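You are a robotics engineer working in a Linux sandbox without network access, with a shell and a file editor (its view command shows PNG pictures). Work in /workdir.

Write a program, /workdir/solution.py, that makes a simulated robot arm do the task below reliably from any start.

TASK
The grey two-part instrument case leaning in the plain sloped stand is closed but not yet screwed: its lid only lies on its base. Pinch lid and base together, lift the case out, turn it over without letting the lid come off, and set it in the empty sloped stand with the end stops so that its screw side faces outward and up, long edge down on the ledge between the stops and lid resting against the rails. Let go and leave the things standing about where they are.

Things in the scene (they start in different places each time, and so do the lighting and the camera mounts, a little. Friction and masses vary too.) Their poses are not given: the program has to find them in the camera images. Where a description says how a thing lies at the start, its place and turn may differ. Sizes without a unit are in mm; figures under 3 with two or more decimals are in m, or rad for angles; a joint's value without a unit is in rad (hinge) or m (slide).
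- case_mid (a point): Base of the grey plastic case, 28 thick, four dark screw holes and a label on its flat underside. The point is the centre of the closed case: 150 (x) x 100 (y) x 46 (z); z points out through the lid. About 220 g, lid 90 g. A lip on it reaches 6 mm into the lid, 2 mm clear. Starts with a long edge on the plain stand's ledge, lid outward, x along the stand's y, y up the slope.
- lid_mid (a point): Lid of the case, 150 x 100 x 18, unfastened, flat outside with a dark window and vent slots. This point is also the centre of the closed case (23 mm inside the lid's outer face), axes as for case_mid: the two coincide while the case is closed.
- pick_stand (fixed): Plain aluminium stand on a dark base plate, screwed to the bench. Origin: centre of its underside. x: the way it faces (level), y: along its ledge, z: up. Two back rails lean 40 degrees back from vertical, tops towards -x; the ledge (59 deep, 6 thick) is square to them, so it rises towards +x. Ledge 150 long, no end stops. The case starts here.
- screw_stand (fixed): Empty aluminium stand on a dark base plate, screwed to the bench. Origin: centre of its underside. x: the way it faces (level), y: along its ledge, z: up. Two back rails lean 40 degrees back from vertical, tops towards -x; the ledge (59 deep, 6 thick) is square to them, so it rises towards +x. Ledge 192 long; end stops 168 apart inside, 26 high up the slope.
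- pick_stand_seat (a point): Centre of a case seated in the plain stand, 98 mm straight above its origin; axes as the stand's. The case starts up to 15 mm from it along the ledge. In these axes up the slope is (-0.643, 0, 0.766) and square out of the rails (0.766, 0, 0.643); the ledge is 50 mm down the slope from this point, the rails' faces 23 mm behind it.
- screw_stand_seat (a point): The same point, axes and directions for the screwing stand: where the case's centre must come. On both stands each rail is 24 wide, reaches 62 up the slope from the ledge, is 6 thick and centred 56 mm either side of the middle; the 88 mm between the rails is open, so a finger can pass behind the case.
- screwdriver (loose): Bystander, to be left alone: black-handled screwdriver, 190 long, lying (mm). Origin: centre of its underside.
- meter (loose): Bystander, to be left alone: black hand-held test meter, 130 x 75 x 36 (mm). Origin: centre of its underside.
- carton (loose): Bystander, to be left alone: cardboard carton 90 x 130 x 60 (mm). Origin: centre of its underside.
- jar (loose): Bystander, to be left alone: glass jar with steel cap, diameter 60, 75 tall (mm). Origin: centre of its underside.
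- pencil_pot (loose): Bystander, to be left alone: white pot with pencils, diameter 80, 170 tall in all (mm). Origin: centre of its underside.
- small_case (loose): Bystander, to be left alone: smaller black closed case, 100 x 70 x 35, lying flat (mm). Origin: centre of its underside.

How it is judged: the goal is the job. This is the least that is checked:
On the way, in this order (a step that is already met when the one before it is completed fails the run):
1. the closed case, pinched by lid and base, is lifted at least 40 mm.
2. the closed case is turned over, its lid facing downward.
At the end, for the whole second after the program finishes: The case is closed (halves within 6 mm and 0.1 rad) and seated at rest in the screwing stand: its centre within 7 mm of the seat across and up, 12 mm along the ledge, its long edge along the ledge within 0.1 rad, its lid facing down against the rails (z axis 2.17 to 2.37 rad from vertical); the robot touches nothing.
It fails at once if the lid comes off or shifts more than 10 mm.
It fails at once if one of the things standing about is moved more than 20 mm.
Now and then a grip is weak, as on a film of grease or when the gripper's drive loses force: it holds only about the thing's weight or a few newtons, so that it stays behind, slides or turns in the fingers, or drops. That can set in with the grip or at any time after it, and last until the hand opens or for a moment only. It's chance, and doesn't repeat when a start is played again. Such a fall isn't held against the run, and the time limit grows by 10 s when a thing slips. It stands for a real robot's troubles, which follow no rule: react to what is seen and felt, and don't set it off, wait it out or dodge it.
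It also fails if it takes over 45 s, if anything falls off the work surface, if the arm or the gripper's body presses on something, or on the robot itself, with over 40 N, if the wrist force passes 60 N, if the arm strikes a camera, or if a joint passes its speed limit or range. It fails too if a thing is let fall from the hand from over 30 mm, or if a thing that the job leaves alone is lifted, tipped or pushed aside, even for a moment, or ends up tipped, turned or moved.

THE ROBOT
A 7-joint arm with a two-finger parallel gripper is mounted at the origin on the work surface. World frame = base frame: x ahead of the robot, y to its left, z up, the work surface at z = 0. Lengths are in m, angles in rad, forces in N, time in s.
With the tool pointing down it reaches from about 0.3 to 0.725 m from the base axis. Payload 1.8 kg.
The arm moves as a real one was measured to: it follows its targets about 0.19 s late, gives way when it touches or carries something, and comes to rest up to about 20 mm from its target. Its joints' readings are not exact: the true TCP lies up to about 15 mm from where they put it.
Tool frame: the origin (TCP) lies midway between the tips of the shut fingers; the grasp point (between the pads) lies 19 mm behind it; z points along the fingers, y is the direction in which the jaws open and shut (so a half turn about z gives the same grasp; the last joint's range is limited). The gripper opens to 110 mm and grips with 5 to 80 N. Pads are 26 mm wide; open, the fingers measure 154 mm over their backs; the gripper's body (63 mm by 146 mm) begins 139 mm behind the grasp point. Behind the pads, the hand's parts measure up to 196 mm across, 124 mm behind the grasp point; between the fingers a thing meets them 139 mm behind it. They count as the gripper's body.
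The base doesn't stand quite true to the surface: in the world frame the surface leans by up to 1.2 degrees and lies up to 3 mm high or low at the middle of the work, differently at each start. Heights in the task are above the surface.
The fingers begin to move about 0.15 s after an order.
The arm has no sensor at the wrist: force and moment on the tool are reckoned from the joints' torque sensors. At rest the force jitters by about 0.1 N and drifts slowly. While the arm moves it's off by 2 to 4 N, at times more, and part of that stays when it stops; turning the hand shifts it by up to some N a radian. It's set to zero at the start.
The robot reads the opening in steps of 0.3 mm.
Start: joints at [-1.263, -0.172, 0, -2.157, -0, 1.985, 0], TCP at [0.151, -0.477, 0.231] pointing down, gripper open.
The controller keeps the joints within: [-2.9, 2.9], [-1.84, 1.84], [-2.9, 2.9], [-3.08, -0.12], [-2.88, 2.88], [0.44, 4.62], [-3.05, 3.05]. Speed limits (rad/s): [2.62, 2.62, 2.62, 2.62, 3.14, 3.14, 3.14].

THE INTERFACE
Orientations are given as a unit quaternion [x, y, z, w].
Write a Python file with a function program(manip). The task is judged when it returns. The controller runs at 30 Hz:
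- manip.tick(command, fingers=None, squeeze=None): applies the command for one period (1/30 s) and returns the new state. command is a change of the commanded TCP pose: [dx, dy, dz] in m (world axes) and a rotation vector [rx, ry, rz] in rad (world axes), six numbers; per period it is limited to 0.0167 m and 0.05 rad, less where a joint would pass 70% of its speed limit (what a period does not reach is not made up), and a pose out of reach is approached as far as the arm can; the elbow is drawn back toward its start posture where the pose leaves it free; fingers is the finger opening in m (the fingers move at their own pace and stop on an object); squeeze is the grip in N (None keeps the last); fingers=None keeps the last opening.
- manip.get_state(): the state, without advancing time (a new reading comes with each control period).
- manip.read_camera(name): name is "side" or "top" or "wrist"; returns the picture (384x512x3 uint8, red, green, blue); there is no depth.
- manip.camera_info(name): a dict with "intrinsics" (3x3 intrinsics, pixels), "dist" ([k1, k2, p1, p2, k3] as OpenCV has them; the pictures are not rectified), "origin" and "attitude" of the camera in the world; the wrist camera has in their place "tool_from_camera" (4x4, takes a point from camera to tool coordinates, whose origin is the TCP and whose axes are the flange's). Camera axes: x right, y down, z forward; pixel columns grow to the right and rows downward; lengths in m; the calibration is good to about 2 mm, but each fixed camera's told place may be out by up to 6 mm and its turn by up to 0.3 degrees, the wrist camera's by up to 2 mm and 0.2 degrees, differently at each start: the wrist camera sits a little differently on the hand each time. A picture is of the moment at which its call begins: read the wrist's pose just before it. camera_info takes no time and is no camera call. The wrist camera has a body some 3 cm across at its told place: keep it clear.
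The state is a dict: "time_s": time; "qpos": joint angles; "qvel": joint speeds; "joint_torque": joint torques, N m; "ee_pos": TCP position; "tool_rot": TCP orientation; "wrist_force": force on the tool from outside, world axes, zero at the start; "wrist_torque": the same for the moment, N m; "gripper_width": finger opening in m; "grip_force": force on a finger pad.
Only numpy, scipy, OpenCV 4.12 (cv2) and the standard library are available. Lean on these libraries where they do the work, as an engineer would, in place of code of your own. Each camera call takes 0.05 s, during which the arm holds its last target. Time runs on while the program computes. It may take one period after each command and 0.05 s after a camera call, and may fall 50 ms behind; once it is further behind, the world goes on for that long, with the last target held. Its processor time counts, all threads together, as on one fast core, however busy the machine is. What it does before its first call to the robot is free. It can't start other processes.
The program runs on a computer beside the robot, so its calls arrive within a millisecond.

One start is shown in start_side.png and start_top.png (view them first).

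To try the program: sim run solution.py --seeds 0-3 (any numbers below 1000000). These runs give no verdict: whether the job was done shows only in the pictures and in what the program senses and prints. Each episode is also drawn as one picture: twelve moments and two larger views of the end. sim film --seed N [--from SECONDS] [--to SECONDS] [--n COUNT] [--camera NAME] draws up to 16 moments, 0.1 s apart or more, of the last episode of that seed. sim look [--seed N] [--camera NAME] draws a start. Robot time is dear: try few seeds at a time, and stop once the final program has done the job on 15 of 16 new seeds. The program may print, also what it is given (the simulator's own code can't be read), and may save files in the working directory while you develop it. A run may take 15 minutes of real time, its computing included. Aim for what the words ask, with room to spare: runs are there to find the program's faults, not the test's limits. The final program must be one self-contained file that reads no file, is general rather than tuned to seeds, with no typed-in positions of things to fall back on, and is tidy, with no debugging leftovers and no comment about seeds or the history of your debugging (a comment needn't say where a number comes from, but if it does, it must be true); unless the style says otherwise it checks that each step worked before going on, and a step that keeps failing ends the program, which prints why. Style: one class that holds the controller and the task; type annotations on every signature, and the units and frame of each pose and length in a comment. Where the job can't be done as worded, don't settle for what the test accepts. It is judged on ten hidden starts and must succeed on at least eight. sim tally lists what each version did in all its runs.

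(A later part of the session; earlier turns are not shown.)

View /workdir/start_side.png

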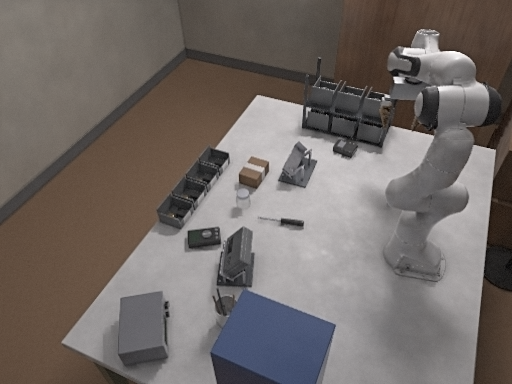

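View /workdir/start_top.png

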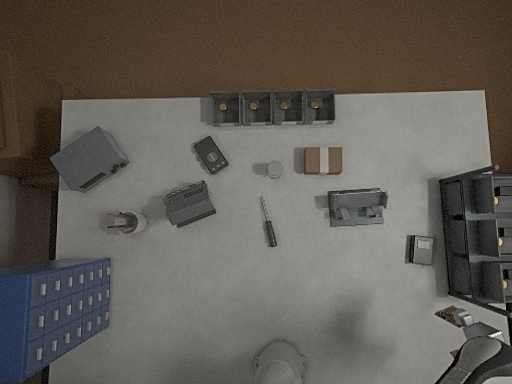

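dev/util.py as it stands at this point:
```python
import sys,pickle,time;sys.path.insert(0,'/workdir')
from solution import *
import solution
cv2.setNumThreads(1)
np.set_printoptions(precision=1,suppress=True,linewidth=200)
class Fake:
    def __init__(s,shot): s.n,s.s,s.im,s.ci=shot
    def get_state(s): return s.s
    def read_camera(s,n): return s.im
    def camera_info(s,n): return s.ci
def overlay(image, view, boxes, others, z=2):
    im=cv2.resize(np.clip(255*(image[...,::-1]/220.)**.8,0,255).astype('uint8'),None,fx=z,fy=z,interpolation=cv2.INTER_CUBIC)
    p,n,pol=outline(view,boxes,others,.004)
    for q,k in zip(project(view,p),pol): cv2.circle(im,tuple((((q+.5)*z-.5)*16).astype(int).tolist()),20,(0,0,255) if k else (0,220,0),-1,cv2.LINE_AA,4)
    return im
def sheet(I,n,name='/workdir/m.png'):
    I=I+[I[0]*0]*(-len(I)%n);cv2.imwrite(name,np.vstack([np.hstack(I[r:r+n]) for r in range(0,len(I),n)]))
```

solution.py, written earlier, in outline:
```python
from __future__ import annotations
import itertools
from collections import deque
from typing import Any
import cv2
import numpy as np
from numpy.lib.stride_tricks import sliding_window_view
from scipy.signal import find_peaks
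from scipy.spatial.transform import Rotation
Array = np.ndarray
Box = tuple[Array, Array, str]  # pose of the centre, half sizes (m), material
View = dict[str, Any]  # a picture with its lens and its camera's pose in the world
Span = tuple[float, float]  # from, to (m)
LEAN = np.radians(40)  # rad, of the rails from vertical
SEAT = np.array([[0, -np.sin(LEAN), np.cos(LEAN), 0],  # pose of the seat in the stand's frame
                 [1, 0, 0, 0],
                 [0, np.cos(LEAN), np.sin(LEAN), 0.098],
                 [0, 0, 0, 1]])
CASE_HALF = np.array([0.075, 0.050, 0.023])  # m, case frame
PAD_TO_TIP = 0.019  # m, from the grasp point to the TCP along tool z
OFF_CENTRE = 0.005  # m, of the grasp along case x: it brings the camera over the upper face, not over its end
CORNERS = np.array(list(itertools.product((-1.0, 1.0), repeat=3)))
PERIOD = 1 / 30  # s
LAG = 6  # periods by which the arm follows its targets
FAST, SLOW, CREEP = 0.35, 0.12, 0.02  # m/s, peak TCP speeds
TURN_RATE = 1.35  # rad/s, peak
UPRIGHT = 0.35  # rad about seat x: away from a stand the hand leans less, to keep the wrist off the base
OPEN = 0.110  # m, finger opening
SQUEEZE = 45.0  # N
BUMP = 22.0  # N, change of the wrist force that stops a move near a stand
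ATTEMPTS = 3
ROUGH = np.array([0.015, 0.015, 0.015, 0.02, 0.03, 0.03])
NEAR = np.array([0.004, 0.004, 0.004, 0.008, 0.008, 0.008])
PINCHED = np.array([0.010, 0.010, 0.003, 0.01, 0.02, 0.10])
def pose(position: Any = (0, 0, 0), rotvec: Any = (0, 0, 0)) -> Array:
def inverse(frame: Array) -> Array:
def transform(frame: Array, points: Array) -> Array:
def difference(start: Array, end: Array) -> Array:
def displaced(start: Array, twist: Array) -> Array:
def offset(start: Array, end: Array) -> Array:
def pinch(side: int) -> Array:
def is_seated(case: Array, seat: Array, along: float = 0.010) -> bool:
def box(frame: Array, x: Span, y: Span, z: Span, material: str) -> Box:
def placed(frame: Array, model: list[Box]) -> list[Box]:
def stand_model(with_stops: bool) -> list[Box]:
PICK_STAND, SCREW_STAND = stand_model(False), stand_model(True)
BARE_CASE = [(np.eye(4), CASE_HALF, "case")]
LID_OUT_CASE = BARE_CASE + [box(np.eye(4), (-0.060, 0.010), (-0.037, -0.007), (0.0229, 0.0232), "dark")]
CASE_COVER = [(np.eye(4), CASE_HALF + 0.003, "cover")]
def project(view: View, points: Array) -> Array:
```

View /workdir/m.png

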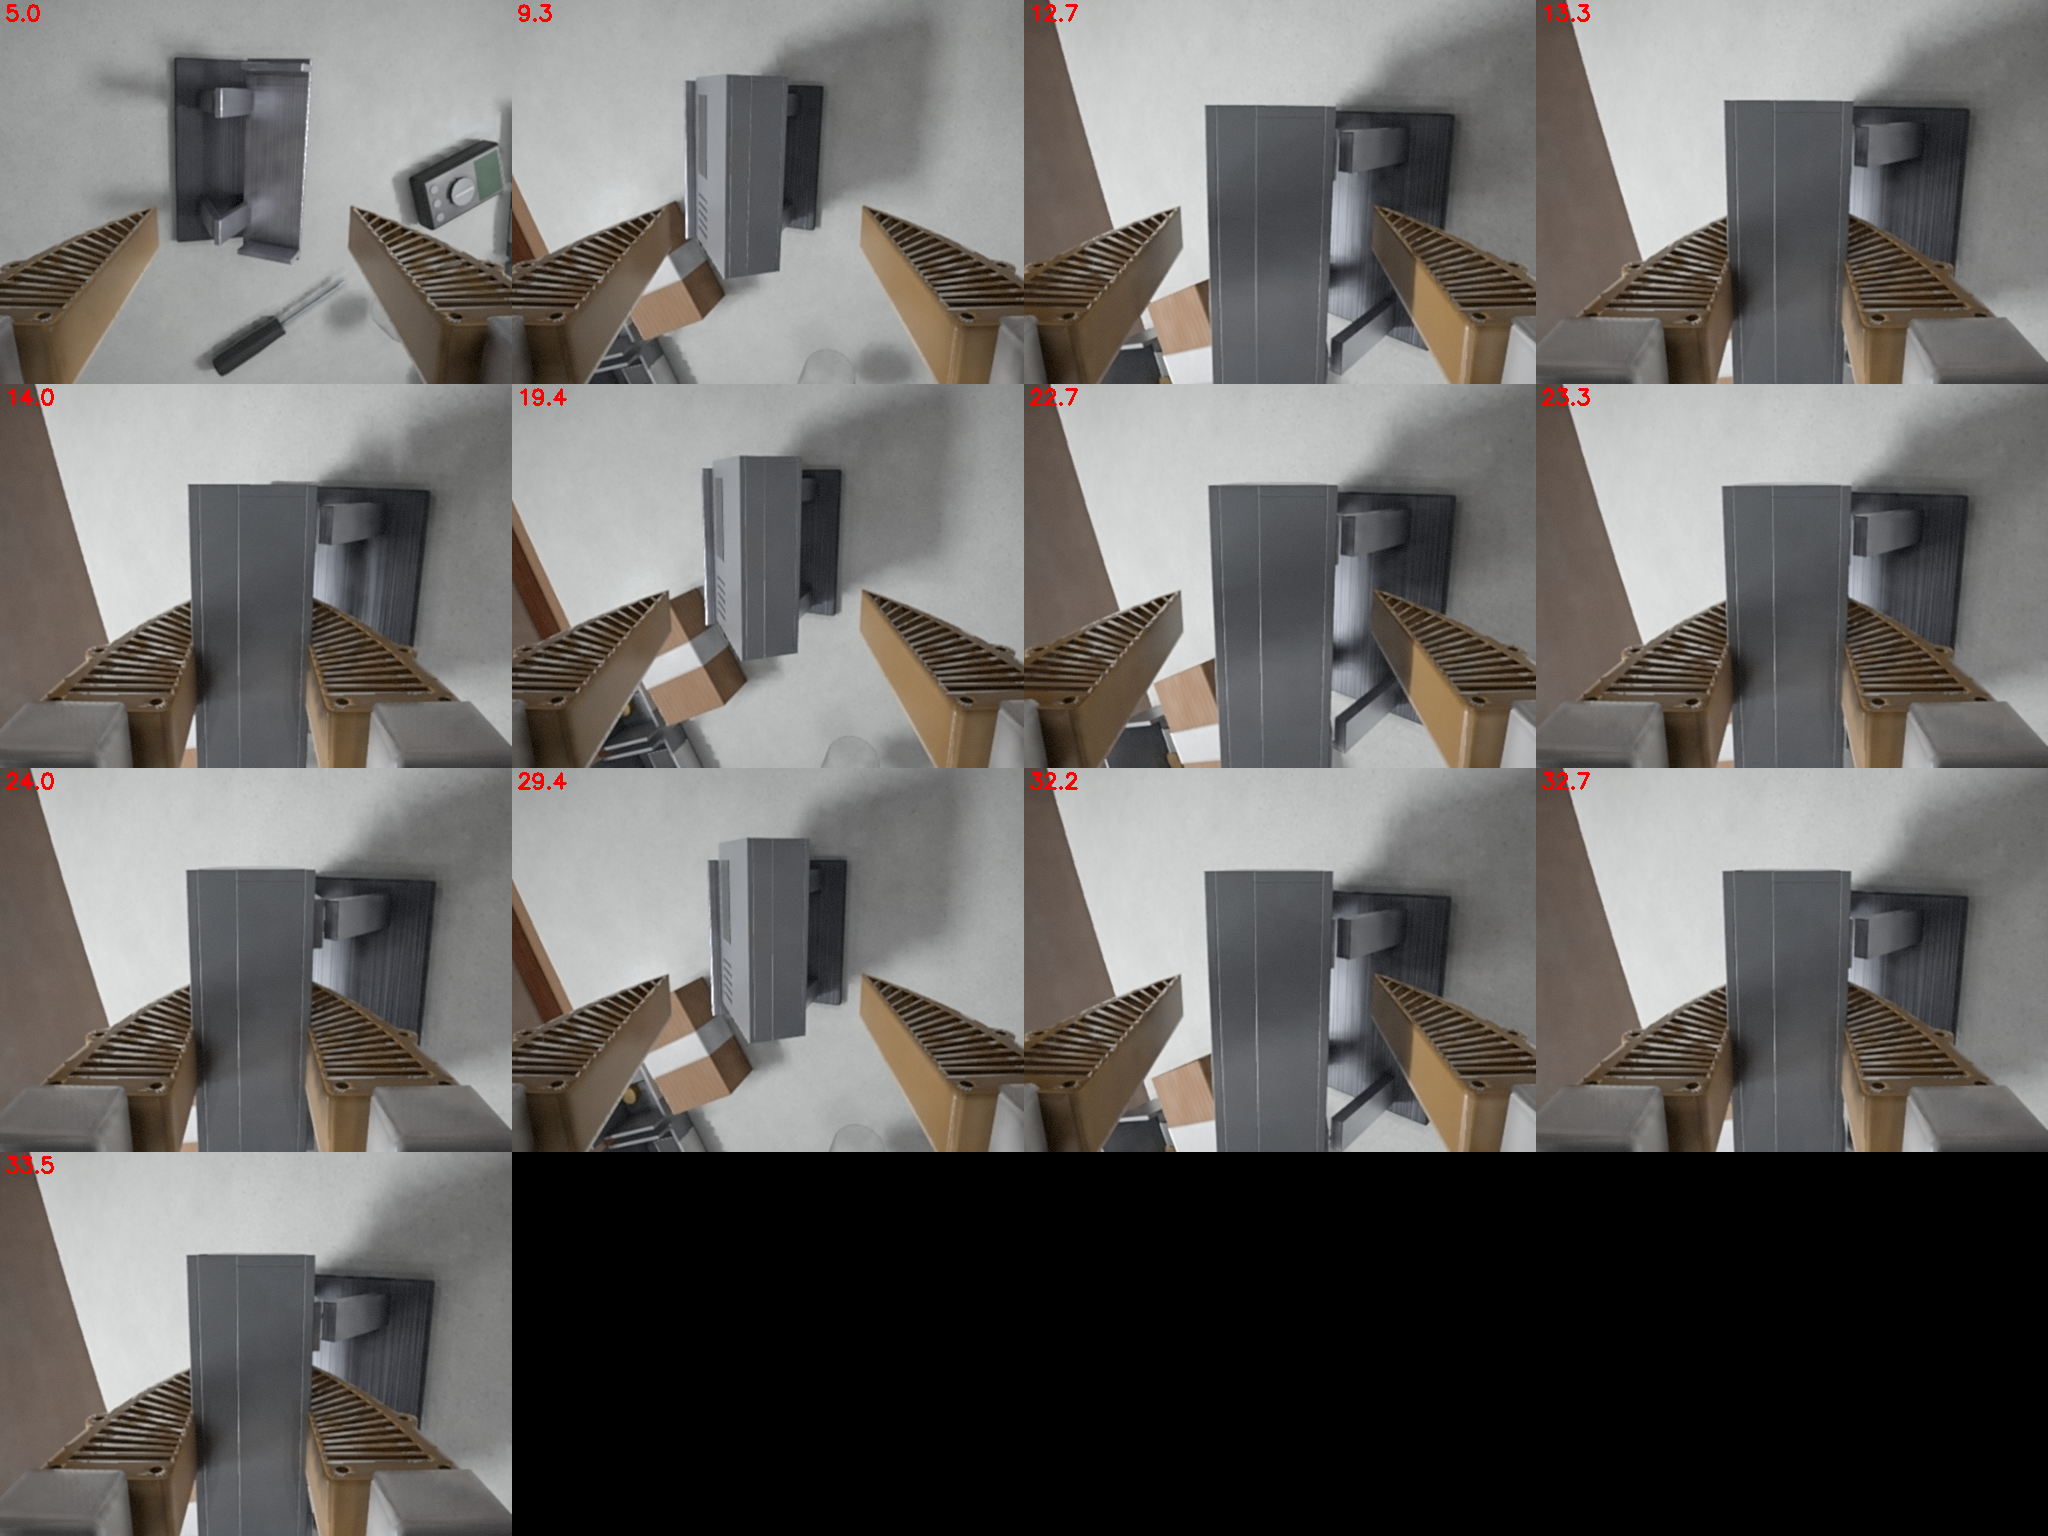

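```bash
cd /workdir/dev; cat > ikcheck.py <<'E'
import sys;sys.path.insert(0,'..')
from solution import *
import solution,kin
from multiprocessing import Pool
np.set_printoptions(precision=2,suppress=True,linewidth=170)
R=np.load('../data/stands.npy');R=[r for s,r in enumerate(R) if s not in (19,32)];ID=[s for s in range(48) if s not in (19,32)]
R+=[np.r_[r[4:8],r[:4]]*[1,-1,-1,1,1,-1,-1,1] for r in R if abs(r[2])<.3]+[r*[1,-1,-1,1,1,-1,-1,1] for r in R]
def trial(a):
    row,phi=a
    def pinch(side): return pose(rotvec=(0,0,-side*phi))@np.array([[side,0,0,0],[0,0,-1,-PAD_TO_TIP],[0,side,0,0],[0,0,0,1.]])
    solution.pinch=pinch
    q=[kin.Q0.copy()];Q=[];S=[];Y=[];D=[]
    class M:
        def get_state(s):
            E,_=kin.fk(q[0]);return dict(ee_pos=E[:3,3],tool_rot=Rotation.from_matrix(E[:3,:3]).as_quat(),wrist_force=np.zeros(3),gripper_width=.046,qvel=np.zeros(7))
        def tick(s,c,**kw):
            T=displaced(t.sent,c);E,F,J=kin.jac(q[0]);Ji=J.T@np.linalg.inv(J@J.T+1e-4*np.eye(6))
            U,sv,V=np.linalg.svd(J);n=V[-1];pull=n*(n@((kin.Q0-q[0])*[0,1,1,1,1,1,0]))*.018
            if q[0][3]<-2.85 and pull[3]<0: pull*=0
            q[0]=np.clip(q[0]+Ji@difference(E,T)+pull,kin.LO,kin.HI);Q.append(q[0]);S.append(sv[-1])
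            P=np.array([F[4][:3,3],F[6][:3,3],F[3][:3,3]]);Y.append(np.where((P[:,2]<.48)&(P[:,0]<.44),P[:,1],0).max());D.append(min(np.hypot(*P[0,:2]),np.hypot(*P[1,:2])) if P[0,2]<.45 else 1);return s.get_state()
    t=CaseTurner(M());case=pose((*row[:2],0),(0,0,row[2]))@SEAT;seat=pose((*row[4:6],0),(0,0,row[6]))@SEAT
    t.side=1 if seat[1,3]>case[1,3] else -1
    t.move(t.viewpoint(seat,-.04,.16),FAST,spin=-t.side*np.pi/2,rise=.05);t.wait(.6);t.side*=-1
    t.move(t.viewpoint(case),FAST,spin=-t.side*np.pi,rise=.05);t.wait(.6);t.move(case@pinch(t.side),SLOW);t.wait(2);t.held=inverse(pinch(t.side))
    t.carry(case@pose((0,.018,.008)),SLOW);t.carry(case@pose((0,.075,.07),(UPRIGHT/2,0,0)),SLOW);t.turn_over(seat);t.wait(.6)
    t.carry(seat@pose((0,.036,.026)),SLOW);t.carry(seat,SLOW);t.wait(3);t.move(t.viewpoint(seat),SLOW)
    Q=np.array(Q);return np.r_[Q[:,3].min(),abs(Q[:,6]).max(),abs(Q[:,4]).max(),abs(np.diff(Q,axis=0)).max()*30,min(S),min(D),max(Y)]
if __name__=='__main__':
  print('q4min |q7| |q5| speed sigma wrist_radius ymax')
  with Pool(4) as p:
    for d in (0,12,18,24):
        A=np.array(p.map(trial,[(r,np.radians(d)) for r in R]));print(d,len(A));print(np.percentile(A,[0,5,50,95,100],axis=0).round(3).T.tolist())
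        print('  20:',A[ID.index(20)].round(3),'40:',A[ID.index(40)], 'worst y',R[A[:,6].argmax()])
E
OMP_NUM_THREADS=1 python3 ikcheck.py; python3 - <<'E'
import pickle,kin,numpy as np
L=pickle.load(open('../data/run_1799221137195887225.pkl','rb'))
for t in L['ticks'][-160::15]:
    E,F=kin.fk(t[2]['qpos']);print(round(t[2]['time_s'],1),np.hypot(*F[4][:2,3]).round(3),F[4][2,3].round(3),np.hypot(*F[6][:2,3]).round(3))
E
```

```text
q4min |q7| |q5| speed sigma wrist_radius ymax
0 127
[[-3.08, -3.06, -2.844, -2.569, -2.535], [0.458, 0.662, 1.231, 1.899, 3.05], [0.941, 1.313, 1.722, 2.187, 2.322], [0.821, 1.033, 2.052, 4.49, 7.002], [0.006, 0.024, 0.043, 0.094, 0.119], [0.196, 0.204, 0.273, 0.364, 0.423], [0.031, 0.098, 0.218, 0.342, 0.418]]
  20: [-3.08  1.81  1.33  1.03  0.07  0.2   0.07] 40: [-2.64  3.05  1.99  1.9   0.03  0.35  0.25] worst y [ 0.57 -0.27  0.28  0.49  0.53  0.36 -0.28  0.53]
12 127
[[-3.077, -2.976, -2.798, -2.526, -2.419], [0.341, 0.497, 0.939, 1.462, 2.241], [1.021, 1.146, 1.494, 1.987, 2.46], [0.712, 0.84, 1.25, 2.966, 5.846], [0.009, 0.039, 0.074, 0.118, 0.138], [0.199, 0.234, 0.319, 0.414, 0.48], [0.099, 0.166, 0.278, 0.409, 0.482]]
  20: [-3.08  1.46  1.14  1.46  0.04  0.2   0.13] 40: [-2.63  1.67  2.46  5.72  0.02  0.36  0.31] worst y [ 0.57 -0.27  0.28  0.49  0.53  0.36 -0.28  0.53]
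18 127
[[-3.045, -2.948, -2.775, -2.53, -2.416], [0.332, 0.454, 0.832, 1.317, 1.575], [0.87, 1.045, 1.403, 1.785, 2.248], [0.735, 0.811, 1.053, 2.269, 7.578], [0.012, 0.032, 0.084, 0.126, 0.133], [0.209, 0.244, 0.341, 0.444, 0.508], [0.0, 0.167, 0.311, 0.442, 0.513]]
  20: [-3.04  1.31  1.07  1.25  0.07  0.21  0.17] 40: [-2.62  1.45  2.25  2.14  0.06  0.34  0.35] worst y [ 0.57 -0.27  0.28  0.49  0.53  0.36 -0.28  0.53]
24 127
[[-3.0, -2.927, -2.753, -2.526, -2.416], [0.355, 0.446, 0.764, 1.195, 1.438], [0.807, 0.976, 1.333, 1.643, 2.129], [0.798, 0.827, 1.11, 2.978, 8.299], [0.007, 0.034, 0.081, 0.121, 0.152], [0.224, 0.245, 0.368, 0.473, 0.538], [0.0, 0.199, 0.344, 0.474, 0.541]]
  20: [-3.    1.18  1.01  1.05  0.08  0.22  0.2 ] 40: [-2.62  1.25  2.08  1.4   0.09  0.33  0.38] worst y [ 0.57 -0.27  0.28  0.49  0.53  0.36 -0.28  0.53]
23.3 0.2 0.345 0.251
23.8 0.2 0.344 0.249
24.4 0.2 0.346 0.248
24.9 0.201 0.338 0.248
25.4 0.209 0.336 0.252
25.9 0.216 0.365 0.244
26.5 0.216 0.366 0.244
27.0 0.214 0.359 0.248
27.5 0.213 0.357 0.249
28.0 0.214 0.339 0.256
28.5 0.225 0.322 0.267
```

```bash
cd /workdir/dev; cat > cab.py <<'E'
from util import *
import glob
d=pickle.load(open(sorted(glob.glob('../data/p0*'))[0],'rb'))
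cv2.imwrite('../m.png',np.hstack([cv2.resize(d[n][0][...,::-1],None,fx=2,fy=2,interpolation=cv2.INTER_CUBIC) for n in('top','side')]))
E
python3 cab.py
```

View /workdir/m.png

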